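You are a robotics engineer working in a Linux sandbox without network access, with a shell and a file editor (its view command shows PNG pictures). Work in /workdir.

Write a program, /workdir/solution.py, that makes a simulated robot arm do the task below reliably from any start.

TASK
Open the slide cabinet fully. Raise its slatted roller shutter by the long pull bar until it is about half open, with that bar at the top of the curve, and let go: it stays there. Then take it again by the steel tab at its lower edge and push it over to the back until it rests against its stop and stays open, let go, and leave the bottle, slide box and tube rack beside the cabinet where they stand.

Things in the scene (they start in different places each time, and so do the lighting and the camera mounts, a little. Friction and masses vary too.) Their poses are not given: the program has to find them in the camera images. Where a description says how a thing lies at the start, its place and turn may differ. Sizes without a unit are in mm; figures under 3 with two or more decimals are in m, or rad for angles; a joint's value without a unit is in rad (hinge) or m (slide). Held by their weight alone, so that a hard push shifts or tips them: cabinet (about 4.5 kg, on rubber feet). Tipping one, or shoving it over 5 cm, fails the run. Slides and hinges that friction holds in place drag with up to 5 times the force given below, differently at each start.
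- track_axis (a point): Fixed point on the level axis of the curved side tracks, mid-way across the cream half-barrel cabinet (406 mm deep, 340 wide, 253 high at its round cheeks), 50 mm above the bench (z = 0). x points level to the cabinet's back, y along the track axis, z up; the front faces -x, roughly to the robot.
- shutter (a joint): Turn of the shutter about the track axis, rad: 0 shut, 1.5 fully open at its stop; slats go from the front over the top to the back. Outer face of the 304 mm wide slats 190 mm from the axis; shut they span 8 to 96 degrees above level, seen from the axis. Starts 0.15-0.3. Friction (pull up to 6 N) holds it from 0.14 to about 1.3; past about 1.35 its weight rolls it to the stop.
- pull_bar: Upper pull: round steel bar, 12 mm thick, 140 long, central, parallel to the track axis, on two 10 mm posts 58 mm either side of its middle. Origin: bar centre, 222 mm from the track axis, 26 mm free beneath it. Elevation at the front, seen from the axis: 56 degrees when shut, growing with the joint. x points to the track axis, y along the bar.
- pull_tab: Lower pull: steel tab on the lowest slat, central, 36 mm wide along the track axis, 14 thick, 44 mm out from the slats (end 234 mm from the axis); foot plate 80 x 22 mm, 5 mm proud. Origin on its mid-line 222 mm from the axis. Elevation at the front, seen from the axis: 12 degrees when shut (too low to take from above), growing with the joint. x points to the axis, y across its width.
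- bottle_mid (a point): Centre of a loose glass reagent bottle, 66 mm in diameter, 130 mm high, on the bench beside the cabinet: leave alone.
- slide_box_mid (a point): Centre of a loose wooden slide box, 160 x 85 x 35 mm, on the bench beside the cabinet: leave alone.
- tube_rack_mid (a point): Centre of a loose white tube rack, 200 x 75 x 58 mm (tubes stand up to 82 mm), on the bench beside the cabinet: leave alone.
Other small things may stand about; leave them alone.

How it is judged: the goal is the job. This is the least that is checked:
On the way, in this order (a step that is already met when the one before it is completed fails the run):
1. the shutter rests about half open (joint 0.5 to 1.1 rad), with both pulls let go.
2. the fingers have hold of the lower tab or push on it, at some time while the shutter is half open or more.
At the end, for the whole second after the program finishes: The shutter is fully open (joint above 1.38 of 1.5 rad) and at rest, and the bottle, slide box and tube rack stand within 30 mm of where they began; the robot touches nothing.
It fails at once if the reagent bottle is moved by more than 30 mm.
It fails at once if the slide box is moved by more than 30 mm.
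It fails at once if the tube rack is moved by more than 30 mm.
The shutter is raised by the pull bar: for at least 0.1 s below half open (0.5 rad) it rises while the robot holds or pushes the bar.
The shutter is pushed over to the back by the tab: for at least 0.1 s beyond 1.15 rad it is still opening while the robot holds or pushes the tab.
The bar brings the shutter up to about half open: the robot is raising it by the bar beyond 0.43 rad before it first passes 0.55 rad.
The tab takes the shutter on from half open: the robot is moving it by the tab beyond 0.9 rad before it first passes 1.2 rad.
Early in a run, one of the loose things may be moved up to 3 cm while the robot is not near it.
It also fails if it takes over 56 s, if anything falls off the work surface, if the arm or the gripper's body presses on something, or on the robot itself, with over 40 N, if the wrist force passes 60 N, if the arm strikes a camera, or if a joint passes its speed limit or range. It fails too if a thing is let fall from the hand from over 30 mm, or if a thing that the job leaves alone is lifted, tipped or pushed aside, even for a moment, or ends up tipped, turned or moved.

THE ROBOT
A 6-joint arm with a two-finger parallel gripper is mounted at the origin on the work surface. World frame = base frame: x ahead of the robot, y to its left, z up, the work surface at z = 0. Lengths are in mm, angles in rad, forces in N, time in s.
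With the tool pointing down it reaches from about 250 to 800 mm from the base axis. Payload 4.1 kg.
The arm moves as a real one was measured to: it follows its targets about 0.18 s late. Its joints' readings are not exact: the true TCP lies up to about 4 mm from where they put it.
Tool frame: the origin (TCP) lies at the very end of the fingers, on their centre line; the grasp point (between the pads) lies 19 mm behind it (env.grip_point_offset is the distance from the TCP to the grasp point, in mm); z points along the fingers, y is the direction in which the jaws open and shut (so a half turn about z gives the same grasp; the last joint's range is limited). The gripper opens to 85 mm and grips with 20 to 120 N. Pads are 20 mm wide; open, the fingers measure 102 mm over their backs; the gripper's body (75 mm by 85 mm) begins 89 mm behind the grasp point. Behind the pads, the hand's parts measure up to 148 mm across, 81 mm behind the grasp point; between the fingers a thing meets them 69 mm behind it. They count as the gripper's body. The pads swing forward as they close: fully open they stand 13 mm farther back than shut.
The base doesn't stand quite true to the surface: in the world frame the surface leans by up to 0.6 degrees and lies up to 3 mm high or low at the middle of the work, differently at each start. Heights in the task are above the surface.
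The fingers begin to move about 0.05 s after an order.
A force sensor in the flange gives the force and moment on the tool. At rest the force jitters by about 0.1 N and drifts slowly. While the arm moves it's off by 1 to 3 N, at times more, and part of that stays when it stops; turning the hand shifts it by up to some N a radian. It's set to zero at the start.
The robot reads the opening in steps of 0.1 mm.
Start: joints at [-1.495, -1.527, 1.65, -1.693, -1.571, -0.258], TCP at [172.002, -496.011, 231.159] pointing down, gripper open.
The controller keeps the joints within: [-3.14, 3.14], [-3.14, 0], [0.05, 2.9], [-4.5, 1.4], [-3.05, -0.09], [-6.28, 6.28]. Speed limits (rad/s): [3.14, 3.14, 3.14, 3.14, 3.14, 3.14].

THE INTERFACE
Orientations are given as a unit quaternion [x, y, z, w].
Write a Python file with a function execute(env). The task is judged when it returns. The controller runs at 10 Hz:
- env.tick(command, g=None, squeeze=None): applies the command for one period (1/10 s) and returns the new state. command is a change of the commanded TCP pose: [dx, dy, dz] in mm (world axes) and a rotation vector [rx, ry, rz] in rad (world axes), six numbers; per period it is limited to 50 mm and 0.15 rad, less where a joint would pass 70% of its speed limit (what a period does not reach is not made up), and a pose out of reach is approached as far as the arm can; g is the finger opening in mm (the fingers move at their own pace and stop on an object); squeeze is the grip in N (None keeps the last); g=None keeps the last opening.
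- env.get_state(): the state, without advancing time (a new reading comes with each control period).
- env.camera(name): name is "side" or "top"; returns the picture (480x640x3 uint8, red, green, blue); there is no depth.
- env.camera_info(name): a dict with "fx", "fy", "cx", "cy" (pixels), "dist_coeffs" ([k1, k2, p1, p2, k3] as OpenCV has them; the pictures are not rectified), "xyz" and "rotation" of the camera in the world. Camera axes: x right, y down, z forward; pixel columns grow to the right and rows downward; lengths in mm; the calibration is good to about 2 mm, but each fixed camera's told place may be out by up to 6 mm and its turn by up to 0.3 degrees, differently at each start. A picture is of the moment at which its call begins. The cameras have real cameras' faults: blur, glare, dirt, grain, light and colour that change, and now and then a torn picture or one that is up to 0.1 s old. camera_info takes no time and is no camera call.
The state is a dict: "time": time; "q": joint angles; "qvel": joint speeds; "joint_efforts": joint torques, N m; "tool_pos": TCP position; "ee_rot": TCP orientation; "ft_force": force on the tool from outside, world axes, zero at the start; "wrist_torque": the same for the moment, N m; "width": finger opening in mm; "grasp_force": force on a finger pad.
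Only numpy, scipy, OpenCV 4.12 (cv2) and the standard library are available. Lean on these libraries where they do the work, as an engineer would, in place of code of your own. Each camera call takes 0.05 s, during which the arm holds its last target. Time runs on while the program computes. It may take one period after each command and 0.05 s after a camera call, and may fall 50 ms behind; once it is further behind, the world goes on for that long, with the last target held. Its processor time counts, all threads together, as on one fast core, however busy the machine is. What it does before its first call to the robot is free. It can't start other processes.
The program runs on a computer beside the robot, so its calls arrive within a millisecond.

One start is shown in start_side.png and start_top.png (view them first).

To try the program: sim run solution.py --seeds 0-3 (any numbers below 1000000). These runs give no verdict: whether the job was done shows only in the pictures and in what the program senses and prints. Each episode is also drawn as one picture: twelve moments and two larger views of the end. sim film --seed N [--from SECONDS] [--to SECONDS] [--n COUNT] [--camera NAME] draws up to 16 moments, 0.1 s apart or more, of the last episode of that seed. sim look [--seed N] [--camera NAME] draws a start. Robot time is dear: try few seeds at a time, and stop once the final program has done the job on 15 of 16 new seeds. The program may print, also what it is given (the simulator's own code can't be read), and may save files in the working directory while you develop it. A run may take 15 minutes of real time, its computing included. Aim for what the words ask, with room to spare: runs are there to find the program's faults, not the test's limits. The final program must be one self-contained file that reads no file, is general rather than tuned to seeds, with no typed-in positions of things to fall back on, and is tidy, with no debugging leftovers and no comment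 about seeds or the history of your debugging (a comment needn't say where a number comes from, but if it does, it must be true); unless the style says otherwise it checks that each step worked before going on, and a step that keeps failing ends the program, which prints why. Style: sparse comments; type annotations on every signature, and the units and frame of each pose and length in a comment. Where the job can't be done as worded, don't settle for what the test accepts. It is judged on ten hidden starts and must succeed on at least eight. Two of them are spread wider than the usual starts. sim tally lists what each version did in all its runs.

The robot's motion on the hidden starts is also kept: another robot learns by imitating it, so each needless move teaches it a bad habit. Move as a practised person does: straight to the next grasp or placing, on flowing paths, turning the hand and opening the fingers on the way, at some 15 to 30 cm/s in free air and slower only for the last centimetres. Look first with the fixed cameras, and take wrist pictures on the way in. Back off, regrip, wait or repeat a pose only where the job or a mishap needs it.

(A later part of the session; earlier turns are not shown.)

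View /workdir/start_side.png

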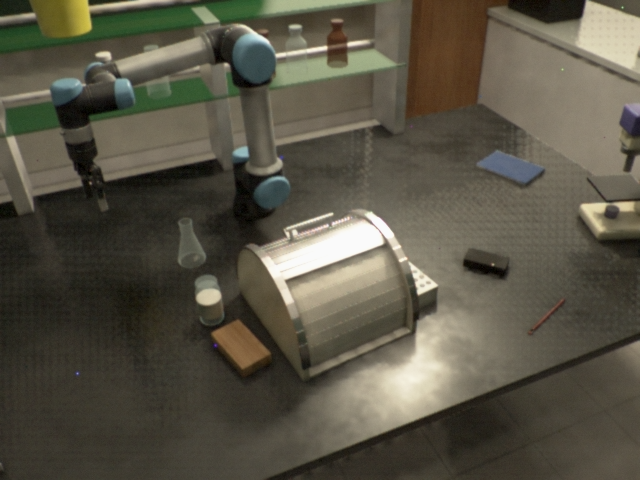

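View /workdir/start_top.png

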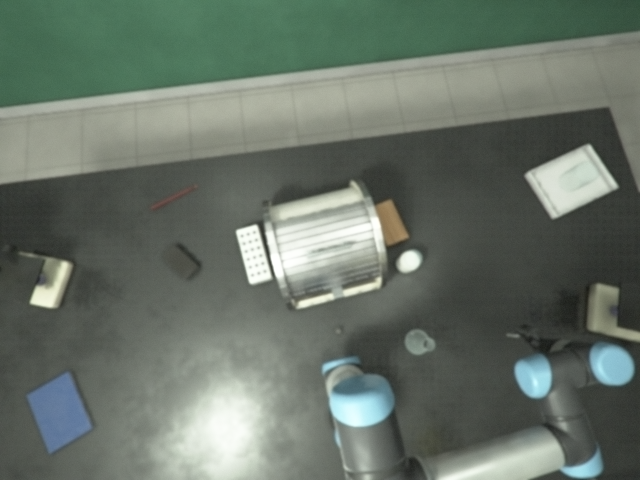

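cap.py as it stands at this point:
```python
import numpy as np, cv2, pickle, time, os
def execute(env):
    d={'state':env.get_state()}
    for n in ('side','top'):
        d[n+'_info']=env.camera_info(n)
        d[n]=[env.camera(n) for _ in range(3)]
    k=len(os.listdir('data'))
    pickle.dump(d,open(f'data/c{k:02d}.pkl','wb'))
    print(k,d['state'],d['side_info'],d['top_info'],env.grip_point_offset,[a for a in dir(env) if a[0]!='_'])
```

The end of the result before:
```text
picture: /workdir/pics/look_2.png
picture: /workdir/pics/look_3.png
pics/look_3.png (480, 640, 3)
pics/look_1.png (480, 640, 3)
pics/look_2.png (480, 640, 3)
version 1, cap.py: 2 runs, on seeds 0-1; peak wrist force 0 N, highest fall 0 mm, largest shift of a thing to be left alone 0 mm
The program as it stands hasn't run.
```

```bash
cd /workdir; mv data/c01.pkl data/s00.pkl; mv data/c00.pkl data/s01.pkl; cat > cap.py <<'E'
import numpy as np, cv2, pickle
def execute(env):
    d={'state':env.get_state()}
    for n in ('side','top'):
        d[n+'_info']=env.camera_info(n)
        d[n]=[env.camera(n) for _ in range(3)]
    k='%.3f'%d['side_info']['xyz'][0]
    pickle.dump(d,open(f'data/k{k}.pkl','wb'))
    print('KEY',k)
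E
cat > ren.py <<'E'
import sys,re,os
s=None
for l in sys.stdin:
    m=re.match(r'seed (\d+)',l)
    if m: s=int(m[1])
    m=re.search(r'KEY (\S+)',l)
    if m and os.path.exists(f'data/k{m[1]}.pkl'): os.rename(f'data/k{m[1]}.pkl',f'data/s{s:02d}.pkl')
    print(l,end='')
E
sim run cap.py --seeds 2-15 | python3 ren.py | tail -5; ls data
cat > mont.py <<'E'
import pickle,cv2,numpy as np,glob
fs=sorted(glob.glob('data/s*.pkl'))[:16]
for n,(x0,y0,w,h) in (('top',(190,130,260,220)),('side',(150,160,360,280))):
    t=[cv2.resize(pickle.load(open(f,'rb'))[n][0][y0:y0+h,x0:x0+w,::-1],(480,int(480*h/w)),interpolation=cv2.INTER_CUBIC) for f in fs]
    cv2.imwrite(f'pics/m_{n}.png',np.vstack([np.hstack(t[i:i+4]) for i in range(0,16,4)]))
E
python3 mont.py
```

View /workdir/pics/m_top.png

View /workdir/pics/m_side.png

```text
seed 15: ran (1.6 s)
  peaks (forces smoothed over 0.04 s; joint_speed as a share of its limit): {'wrist_N': 0.02, 'joint_speed': 0.0}
  printed:
    KEY 1759.274
14 run
s00.pkl
s01.pkl
s02.pkl
s03.pkl
s04.pkl
s05.pkl
s06.pkl
s07.pkl
s08.pkl
s09.pkl
s10.pkl
s11.pkl
s12.pkl
s13.pkl
s14.pkl
s15.pkl
```

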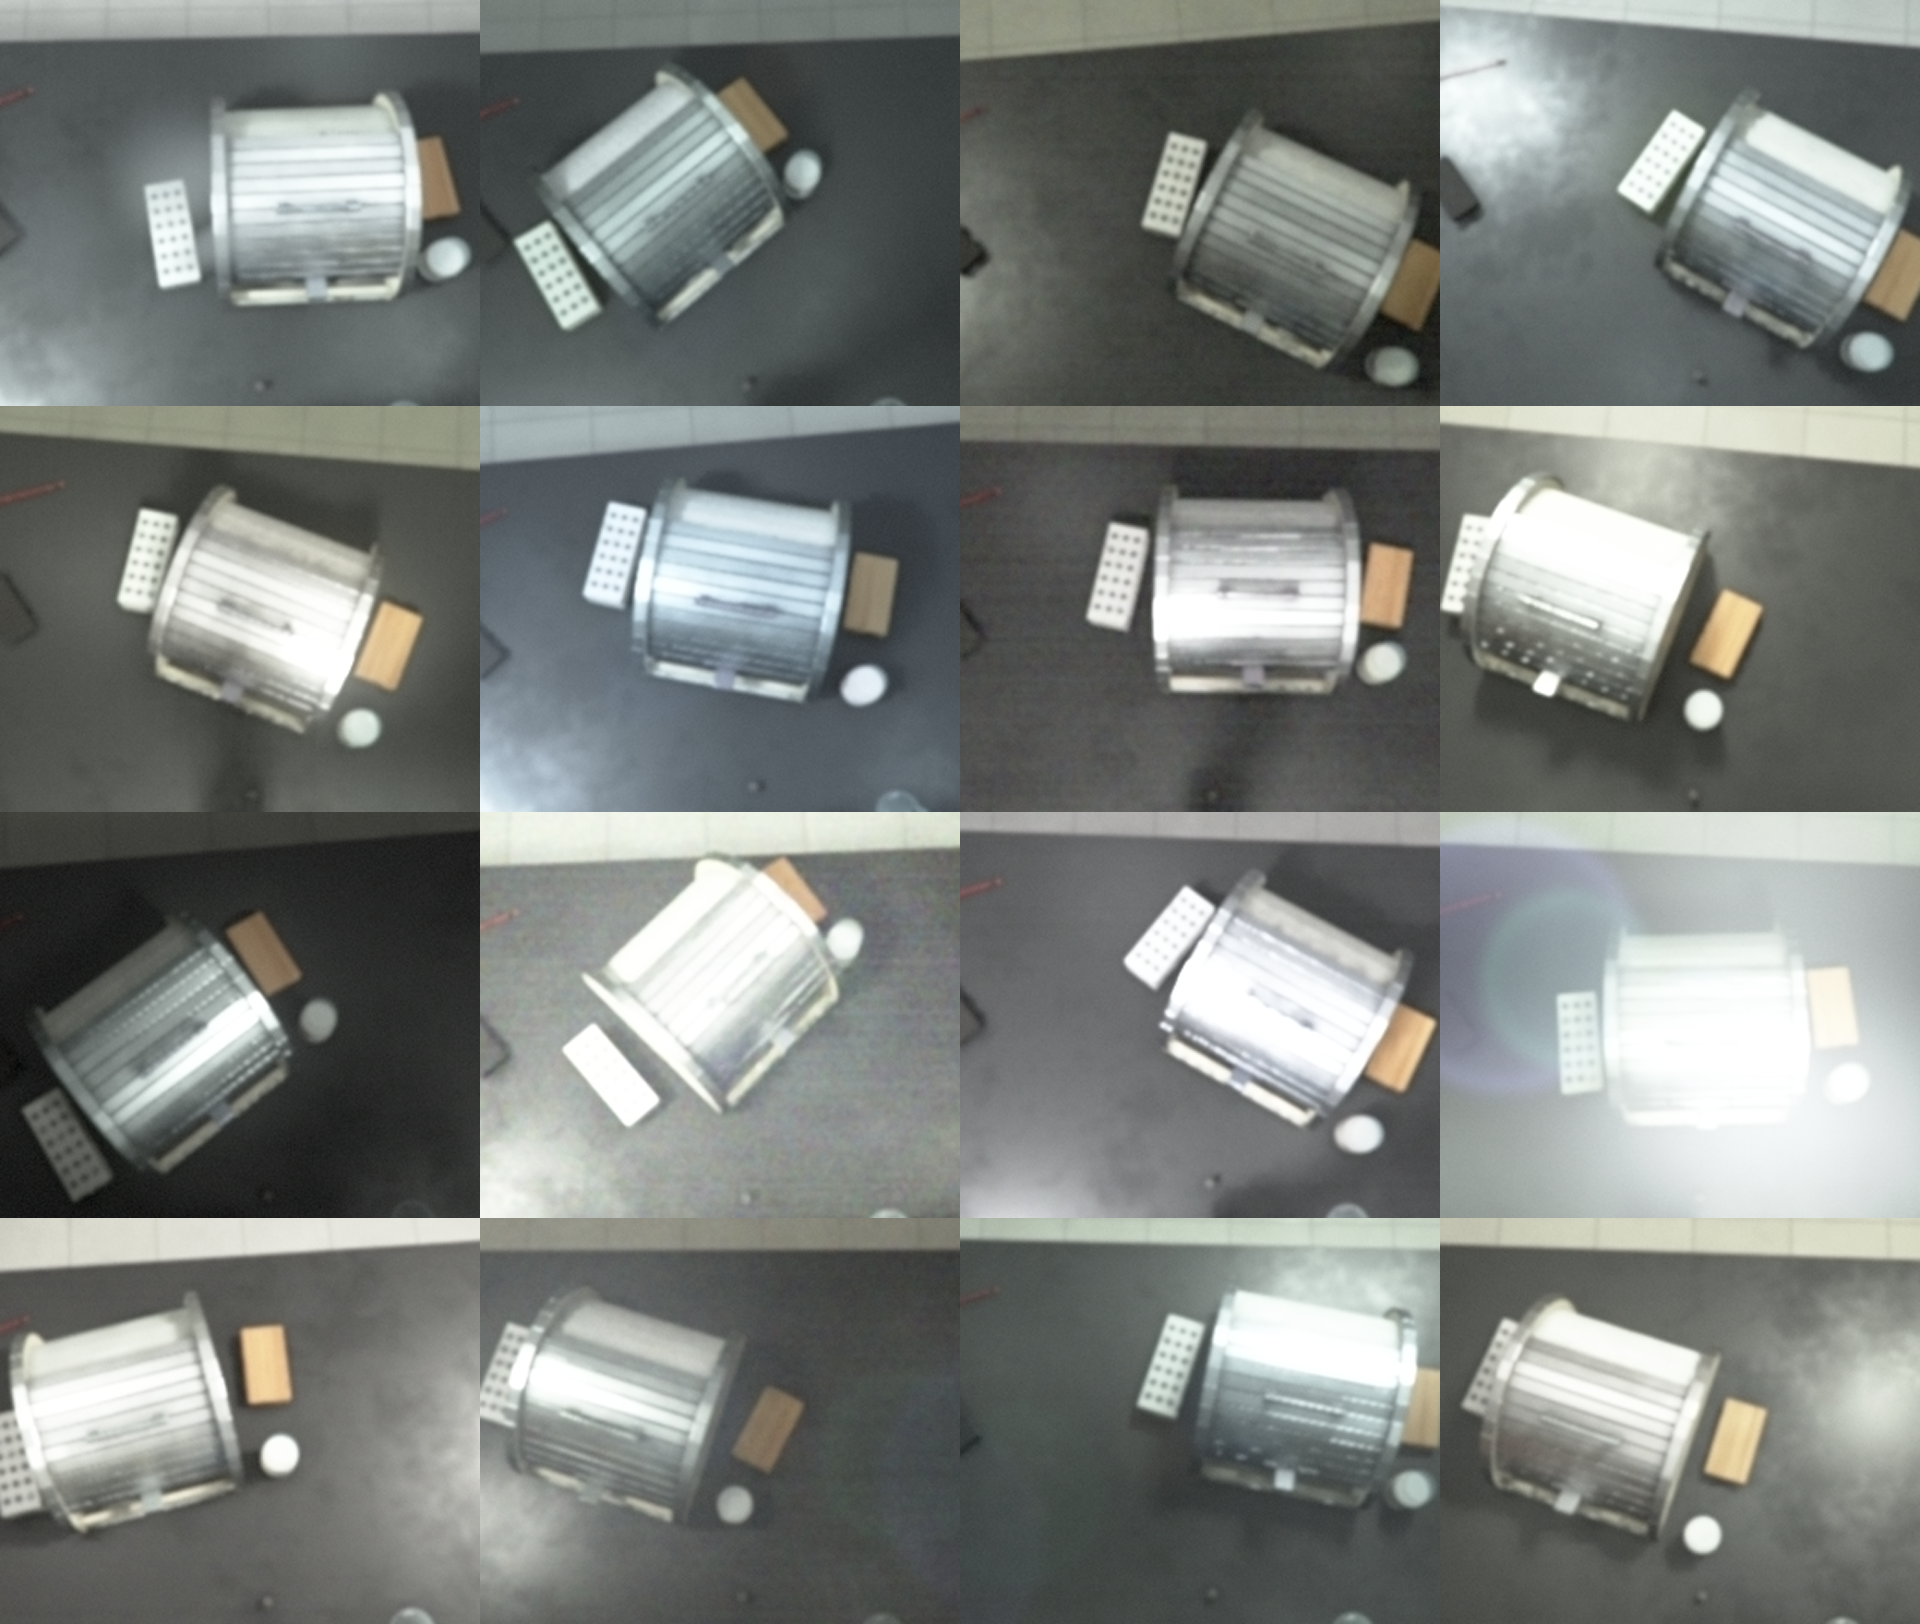

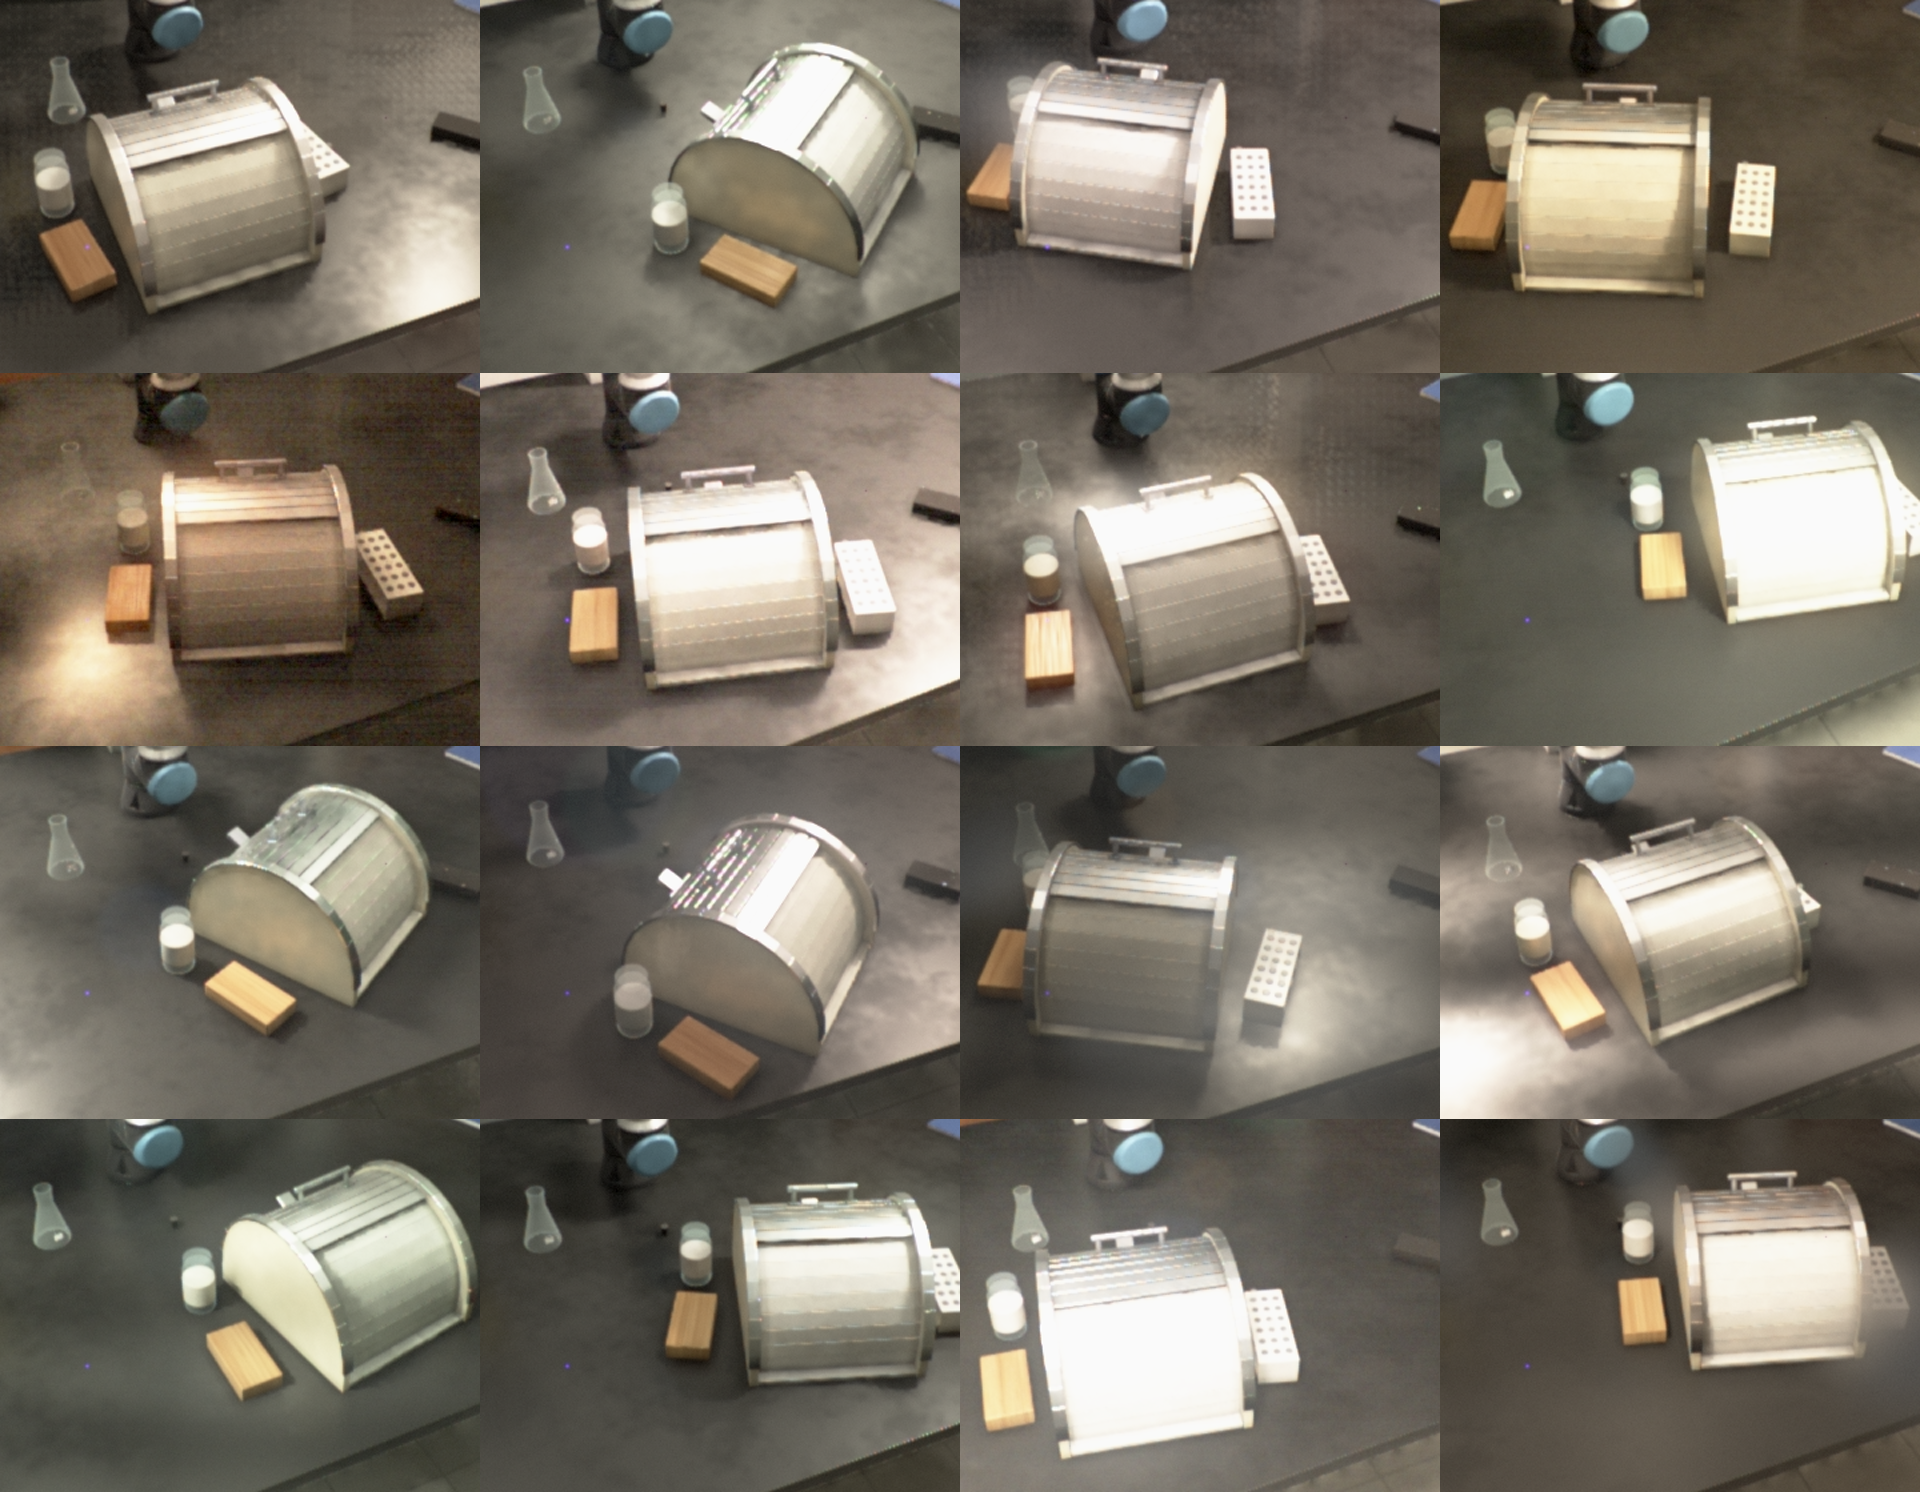

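```bash
cd /workdir; cat > z.py <<'E'
import pickle,cv2,numpy as np
def g(s,n,x0,y0,w=220,h=200):
    d=pickle.load(open(f'data/s{s:02d}.pkl','rb'))
    im=np.mean(d[n],0).astype(np.uint8)
    return cv2.resize(im[y0:y0+h,x0:x0+w,::-1],(880,800),interpolation=cv2.INTER_CUBIC)
cv2.imwrite('pics/z.png',np.vstack([np.hstack([g(1,'side',270,180),g(3,'side',150,200)]),np.hstack([g(12,'side',300,175),g(0,'top',280,165,154,140)])]))
E
python3 z.py
```

View /workdir/pics/z.png

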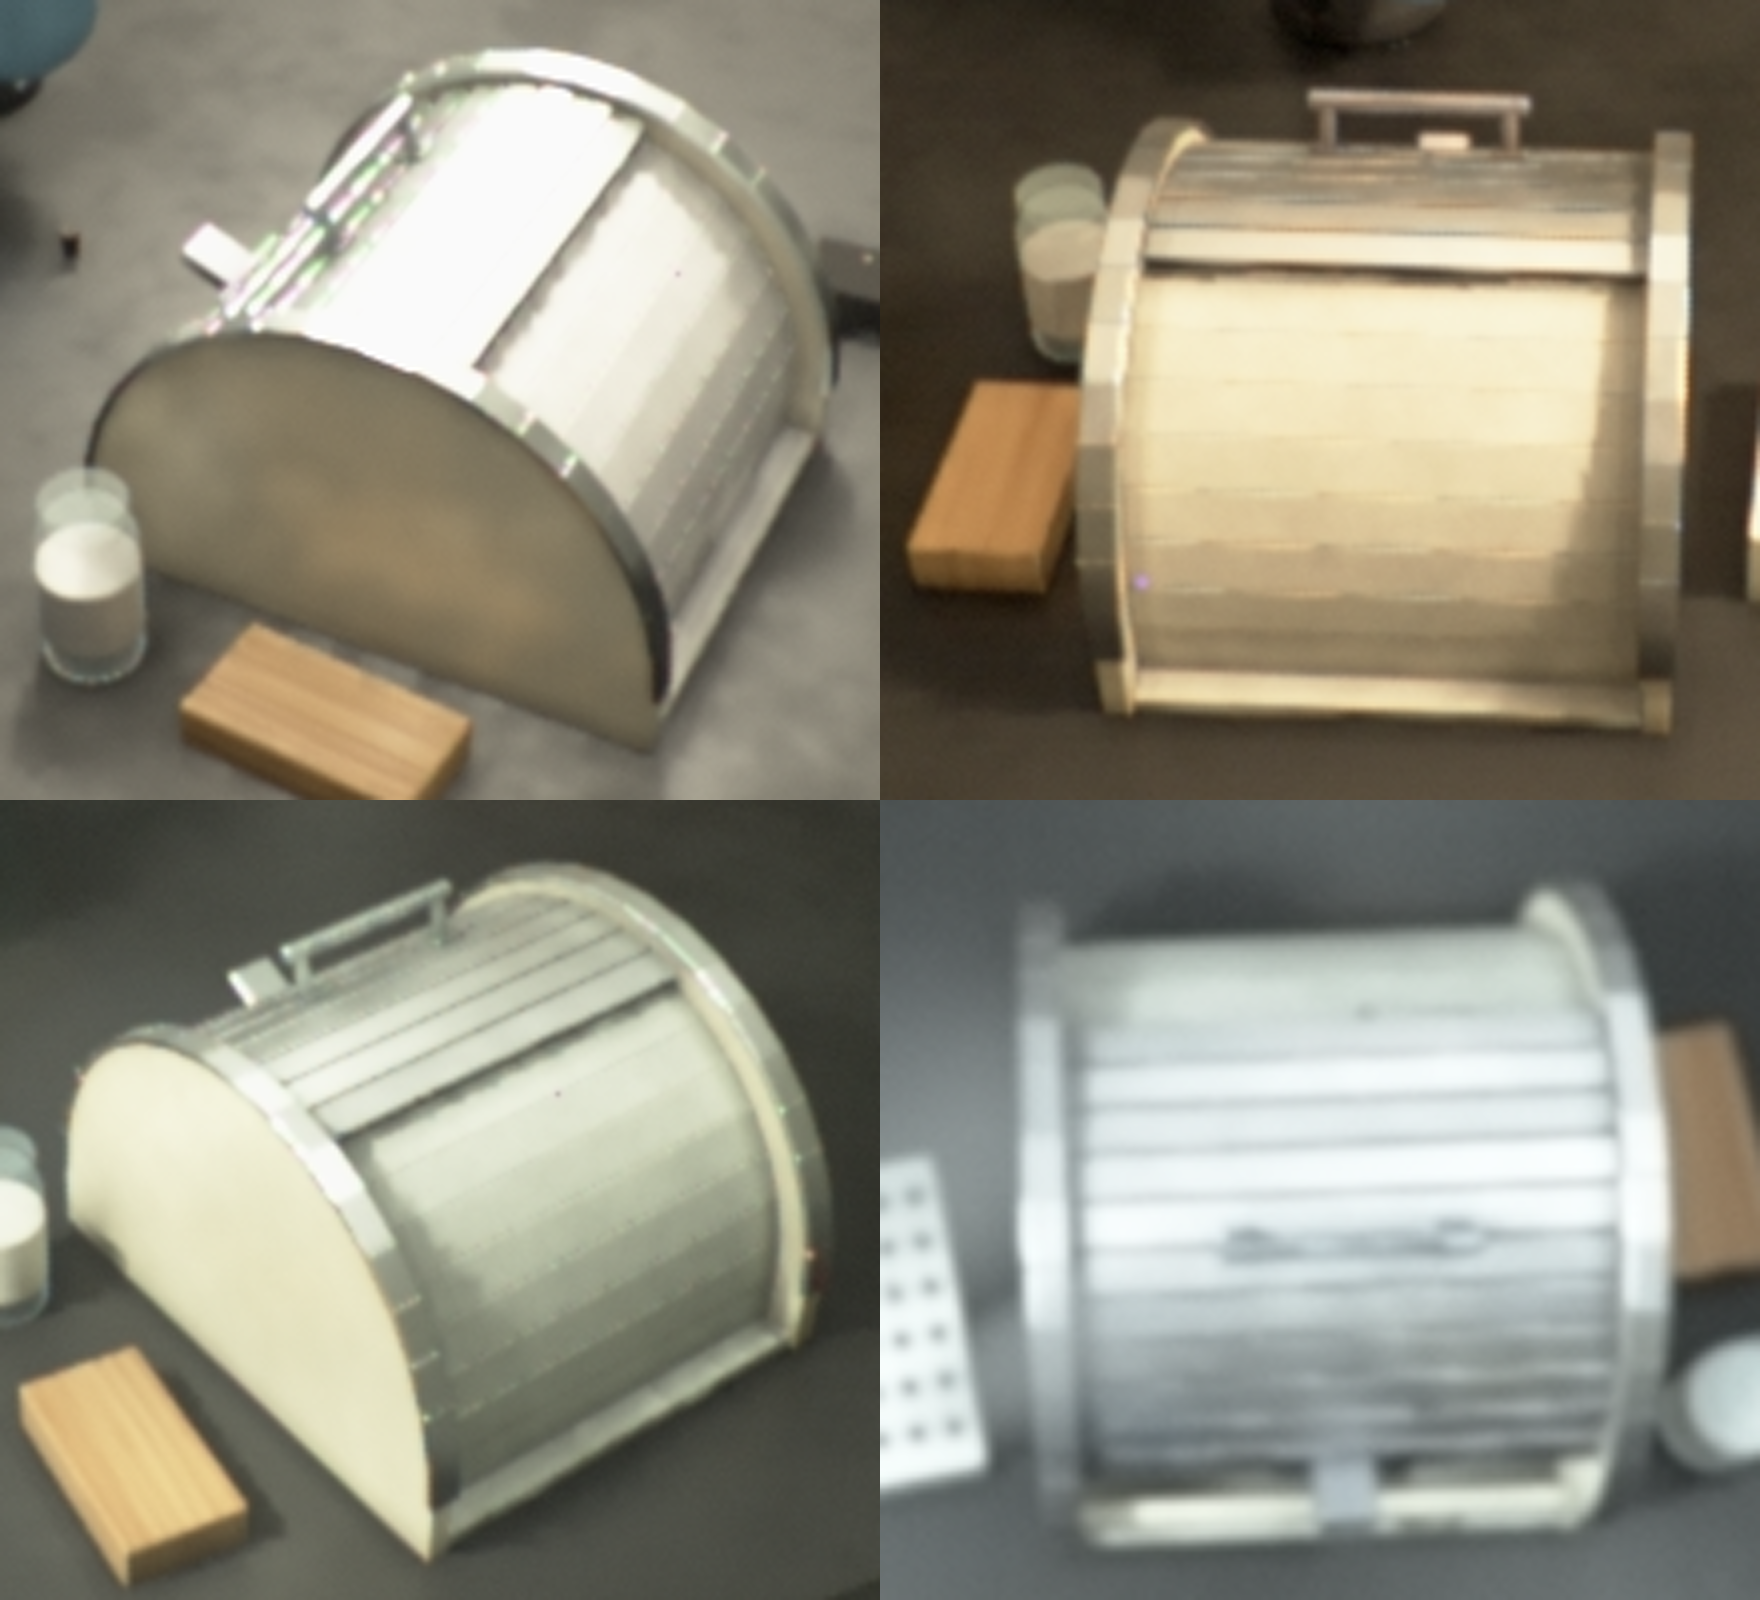

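```bash
cd /workdir; cat > per.py <<'E'
import numpy as np, cv2
from scipy.spatial.transform import Rotation
AXIS_Z=50.
G=dict(R=203.,yo=170.,yi=153.,shell=175.,foot=4.,bx=200.,bz=16.,fx=200.,fz=50.,rear=96.,low=8.)
def polar(r,a,y):
    r,a,y=np.broadcast_arrays(r,a,y)
    return np.stack([-r*np.cos(a),y,AXIS_Z+r*np.sin(a)],-1).astype(float)
def line(a,b,step):
    a,b=np.asarray(a,float),np.asarray(b,float); L=np.linalg.norm(b-a); n=max(2,int(round(L/step)))
    s=(np.arange(n)+.5)/n
    return a+s[:,None]*(b-a),np.tile((b-a)/L,(n,1))
def edges(q,eye,step,G=G):
    E={}
    a=np.linspace(0,np.pi,int(640/step))
    for s in(-1,1):
        for k in('yo','yi'):
            E[f'rim{k}{s}']=(polar(G['R'],a,s*G[k]),np.stack([np.sin(a),0*a,np.cos(a)],-1))
        E[f'bot{s}']=line((-G['R'],s*G['yo'],G['foot']),(G['R'],s*G['yo'],G['foot']),step)
        for t in(-1,1):
            E[f'v{s}{t}']=line((t*G['R'],s*G['yo'],G['foot']),(t*G['R'],s*G['yo'],50),step)
    def across(r,a,h=145,st=step): return line(polar(r,a,-h),polar(r,a,h),st)
    E['backlow']=line((G['bx'],-150,G['foot']),(G['bx'],150,G['foot']),step)
    E['front']=line((-G['fx'],-150,G['fz']),(-G['fx'],150,G['fz']),step)
    ea=np.arctan2(eye[2]-AXIS_Z,-eye[0]); d=np.hypot(eye[0],eye[2]-AXIS_Z)
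    lo,hi=np.radians(G['low'])+q,np.radians(G['rear'])+q
    t=ea-np.arccos(190/d)
    if t>lo: E['silf']=across(190,t)
    t=ea+np.arccos(G['shell']/d)
    if t<np.pi: E['silb']=across(G['shell'],t)
    E['rear']=across(190,hi); E['low']=across(190,lo)
    b=np.radians(56)+q; c=polar(222,b,0); v=eye-c; n=np.array([v[2],0,-v[0]]); n/=np.linalg.norm(n)
    for s in(-1,1): E[f'bar{s}']=line(c+6*s*n-(0,70,0),c+6*s*n+(0,70,0),step*.6)
    b=np.radians(12)+q
    for s in(-1,1): E[f'tab{s}']=line(polar(200,b,18*s),polar(234,b,18*s),step*.6)
    E['tabe']=across(234,b+.03,18,step*.6)
    P=np.vstack([e[0] for e in E.values()]);T=np.vstack([e[1] for e in E.values()]);N=np.concatenate([[k]*len(e[0]) for k,e in E.items()])
    u=eye-P;u/=np.linalg.norm(u,axis=1,keepdims=True)
    S=P[:,None]+u[:,None]*np.geomspace(4,450,40)[:,None]
    r=np.hypot(S[...,0],np.maximum(S[...,2]-AXIS_Z,0)); ay=abs(S[...,1]); el=np.arctan2(S[...,2]-AXIS_Z,-S[...,0])
    body=np.where((el>lo)&(el<hi),188,G['shell']-2)
    hid=((ay<G['yo']-.5)&(r<np.where(ay>G['yi']+.5,G['R']-.7,body))).any(1)
    return P[~hid],T[~hid],N[~hid]
class View:
    def __init__(s,info,ims):
        s.R=Rotation.from_quat(info['rotation']).as_matrix(); s.p=np.array(info['xyz'],float); s.i=info
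        s.im=np.median(np.array(ims),0).astype(np.float32) if len(ims)>1 else ims[0].astype(np.float32)
        g=np.sqrt(s.im.mean(2)+8)
        g=cv2.GaussianBlur(g,(0,0),.8)
        s.gx=cv2.Sobel(g,cv2.CV_32F,1,0)/8; s.gy=cv2.Sobel(g,cv2.CV_32F,0,1)/8
        m2=s.gx**2+s.gy**2
        den=m2+.12**2
        s.ori=np.dstack([(s.gx**2-s.gy**2)/den,2*s.gx*s.gy/den])
        s.grad=np.dstack([s.gx,s.gy])
    def proj(s,P):
        c=(P-s.p)@s.R; x=c[...,:2]/c[...,2:]
        x=x*(1+s.i['dist_coeffs'][0]*(x*x).sum(-1,keepdims=True))
        return x*(s.i['fx'],s.i['fy'])+(s.i['cx'],s.i['cy'])
def rz(a): return np.array([[np.cos(a),-np.sin(a),0],[np.sin(a),np.cos(a),0],[0,0,1]])
def samp(im,uv):
    uv=uv.astype(np.float32)
    return cv2.remap(im,uv,None,cv2.INTER_LINEAR)
def coarse(views):
    xs,ys=np.meshgrid(np.arange(400,850,14.),np.arange(-350,351,14.))
    C=np.stack([xs.ravel(),ys.ravel(),0*xs.ravel()],-1); yaws=np.radians(np.arange(-65,66,5.))
    sc=np.zeros((len(yaws),len(C)))
    for v in views:
        f=cv2.GaussianBlur(v.ori,(0,0),1.8)
        for i,a in enumerate(yaws):
            R=rz(a); c0=C.mean(0)
            P,T,_=edges(.22,(v.p-c0)@R,30.)
            P=P@R.T
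            t=v.proj(P+c0+T@R.T)-v.proj(P+c0); an=2*np.arctan2(t[:,1],t[:,0])
            w=-np.stack([np.cos(an),np.sin(an)],-1)
            sc[i]+=samp(f,v.proj(C[:,None]+P)).reshape(len(C),-1)@w.ravel()/len(P)
    from scipy.ndimage import maximum_filter
    sc=sc.reshape(len(yaws),*xs.shape); k=np.argwhere(sc==maximum_filter(sc,3)); k=k[np.argsort(-sc[tuple(k.T)])[:6]]
    return [(np.array([xs[j,l],ys[j,l],0,yaws[i],.22]),sc[i,j,l]) for i,j,l in k]
def place(p,P): return P@rz(p[3]).T+p[:3]
def match(v,p,off,rng,G=G,step=10.):
    eye=(v.p-p[:3])@rz(p[3]); P,T,N=edges(p[4],eye,step,G)
    uv=v.proj(place(p,P)); t=v.proj(place(p,P+T))-uv; t/=np.linalg.norm(t,axis=1,keepdims=True); n=t[:,::-1]*(1,-1)
    s=np.arange(-rng-.5,rng+.51,.25)
    g=samp(v.grad,(uv+off)[:,None]+s[:,None]*n[:,None])
    gn=abs((g*n[:,None]).sum(-1)); gt=abs((g*t[:,None]).sum(-1))
    pk=np.zeros_like(gn,bool); pk[:,1:-1]=(gn[:,1:-1]>=gn[:,:-2])&(gn[:,1:-1]>gn[:,2:])
    st=np.maximum(gn-gt,0); st=st/(st+.2)*pk*np.exp(-.5*(s/(.6*rng))**2)
    k=st.argmax(1); w=st[np.arange(len(k)),k]
    mov=np.array([x[:3] in('rea','low','bar','tab') for x in N])
    J=np.zeros((len(P),5))
    for i in range(4):
        d=np.zeros(5); d[i]=1e-3; J[:,i]=((v.proj(place(p+d,P))-uv)*n).sum(1)/1e-3
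    dP=np.stack([P[:,2]-AXIS_Z,0*P[:,0],-P[:,0]],-1)*mov[:,None]
    J[:,4]=((v.proj(place(p,P+dP*1e-3))-uv)*n).sum(1)/1e-3
    return s[k],w,J,n,N,uv+off
def refine(views,p,G=G,sched=(5,4,3,3,2,2,1.5,1.5)):
    x=np.r_[p,0,0,0,0]
    sig=np.array([1e3,1e3,2.5,10,.3,1.8,1.8,1.3,1.3]); mu=np.array([p[0],p[1],0,p[3],.22,0,0,0,0])
    for rng in sched:
        H=np.diag(sig**-2.); b=(mu-x)*sig**-2.; sc=[]
        for i,v in enumerate(views):
            r,w,J,n,N,_=match(v,x[:5],x[5+2*i:7+2*i],rng,G)
            A=np.zeros((len(r),9)); A[:,:5]=J; A[:,5+2*i:7+2*i]=n
            H+=A.T@(A*w[:,None])*.5; b+=A.T@(w*r)*.5; sc.append(w.mean())
        x=x+np.linalg.solve(H,b)
    return x,sc
E
cat > t1.py <<'E'
from per import *
import pickle,glob,time
out=[];T={0:[],1:[]}
for f in sorted(glob.glob('data/s*.pkl')):
    d=pickle.load(open(f,'rb')); t0=time.process_time()
    V=[View(d[n+'_info'],d[n]) for n in('side','top')]
    c=coarse(V); t1=time.process_time()
    r=[refine(V,p) for p,_ in c[:4]]; o=sorted(range(4),key=lambda i:-sum(r[i][1])); x,sc=r[o[0]]
    print(f[-7:],np.round(x[:3]),round(np.degrees(x[3]),1),np.round(x[4],3),np.round(x[5:],1),np.round(sc,2),o[0],np.round([a[1] for a in c[:4]],2),np.round([sum(a[1]) for a in r],2),round(t1-t0,2),round(time.process_time()-t1,2))
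    out.append(x)
    for i,v in enumerate(V):
        uv=match(v,x[:5],x[5+2*i:7+2*i],2)[-1]; c0=v.proj(x[:3]+(0,0,110)); h=(120,90)[i]; z=600/(2*h)
        M=np.array([[z,0,300-z*c0[0]],[0,z,300-z*c0[1]]]); im=cv2.warpAffine(v.im[...,::-1].astype(np.uint8),M,(600,600),flags=cv2.INTER_CUBIC)
        for u in uv: cv2.circle(im,tuple(np.round(M@np.r_[u,1]).astype(int)),1,(0,0,255),-1)
        T[i].append(im)
pickle.dump(out,open('fit.pkl','wb'))
for i in(0,1): cv2.imwrite(f'pics/o{i}.png',np.vstack([np.hstack([T[i][k] for k in r]) for r in((0,1,3),(8,11,12))]))
E
OMP_NUM_THREADS=1 python3 t1.py
```

View /workdir/pics/o0.png

View /workdir/pics/o1.png

```text
s00.pkl [630. -95.   2.] 1.0 0.239 [ 0.4  0.3  0.2 -3.1] [0.4  0.33] 0 [0.85 0.45 0.42 0.38] [0.74 0.35 0.41 0.26] 2.18 0.28
s01.pkl [663. 155.   3.] 38.7 0.204 [-0.1  0.7  0.4 -0.2] [0.42 0.33] 0 [0.88 0.37 0.32 0.31] [0.75 0.32 0.25 0.24] 2.1 0.28
s02.pkl [ 550. -140.    3.] -31.2 0.254 [ 1.9  3.6 -0.4 -0.4] [0.53 0.35] 0 [0.8  0.43 0.42 0.42] [0.88 0.39 0.33 0.25] 1.94 0.3
s03.pkl [ 596. -134.    2.] -23.9 0.163 [ 3.1  2.5  0.6 -0.2] [0.47 0.41] 0 [0.82 0.51 0.5  0.45] [0.88 0.41 0.39 0.34] 2.0 0.29
s04.pkl [637.   1.   5.] -16.9 0.268 [ 0.1 -0.1 -0.2 -0.4] [0.47 0.34] 0 [0.83 0.53 0.45 0.45] [0.81 0.42 0.4  0.4 ] 1.95 0.26
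s05.pkl [665. -15.   3.] -15.5 0.182 [ 1.4  1.7 -0.1 -0.2] [0.46 0.38] 0 [0.9  0.46 0.44 0.44] [0.84 0.44 0.45 0.4 ] 1.79 0.28
s06.pkl [680. -63.   6.] 0.2 0.175 [ 1.4  2.1  0.4 -0.1] [0.34 0.34] 0 [0.79 0.38 0.34 0.32] [0.68 0.33 0.26 0.26] 1.96 0.28
s07.pkl [634. 227.   5.] -14.6 0.196 [ 2.3  0.  -1.5 -0.9] [0.44 0.37] 0 [0.71 0.49 0.34 0.32] [0.81 0.41 0.28 0.24] 1.94 0.3
s08.pkl [595. 174.   5.] 32.8 0.185 [-0.7  0.2 -0.6 -0.2] [0.46 0.33] 0 [0.85 0.26 0.25 0.25] [0.79 0.27 0.22 0.2 ] 1.84 0.32
s09.pkl [708.  51.   1.] 43.3 0.236 [ 0.9  0.4 -1.1 -0.7] [0.3  0.36] 0 [0.83 0.4  0.28 0.25] [0.67 0.42 0.28 0.23] 1.94 0.29
s10.pkl [ 638. -128.    5.] -27.6 0.248 [ 1.   0.7  1.4 -1.3] [0.39 0.31] 0 [0.68 0.44 0.4  0.35] [0.7  0.39 0.34 0.31] 1.82 0.28
s11.pkl [622.  12.   3.] 4.4 0.239 [-0.3  0.3 -0.8  1.2] [0.46 0.16] 0 [0.66 0.25 0.24 0.24] [0.61 0.23 0.19 0.21] 1.96 0.29
s12.pkl [658. 240.   0.] 10.8 0.236 [-0.9  1.9 -0.3 -1.8] [0.34 0.31] 0 [0.91 0.34 0.31 0.31] [0.65 0.26 0.29 0.24] 1.9 0.3
s13.pkl [637. 206.   0.] -21.4 0.191 [ 2.  -0.1 -0.  -1.2] [0.33 0.14] 0 [0.76 0.54 0.5  0.46] [0.47 0.41 0.41 0.36] 2.16 0.32
s14.pkl [ 674. -167.    3.] -10.6 0.244 [2.6 1.1 0.7 0.8] [0.45 0.25] 0 [0.54 0.44 0.37 0.32] [0.7  0.4  0.36 0.32] 2.05 0.3
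s15.pkl [618. 203.   2.] -16.6 0.235 [ 1.4  1.2 -0.2 -1.7] [0.54 0.41] 0 [0.79 0.46 0.44 0.42] [0.94 0.37 0.37 0.34] 1.89 0.29
```

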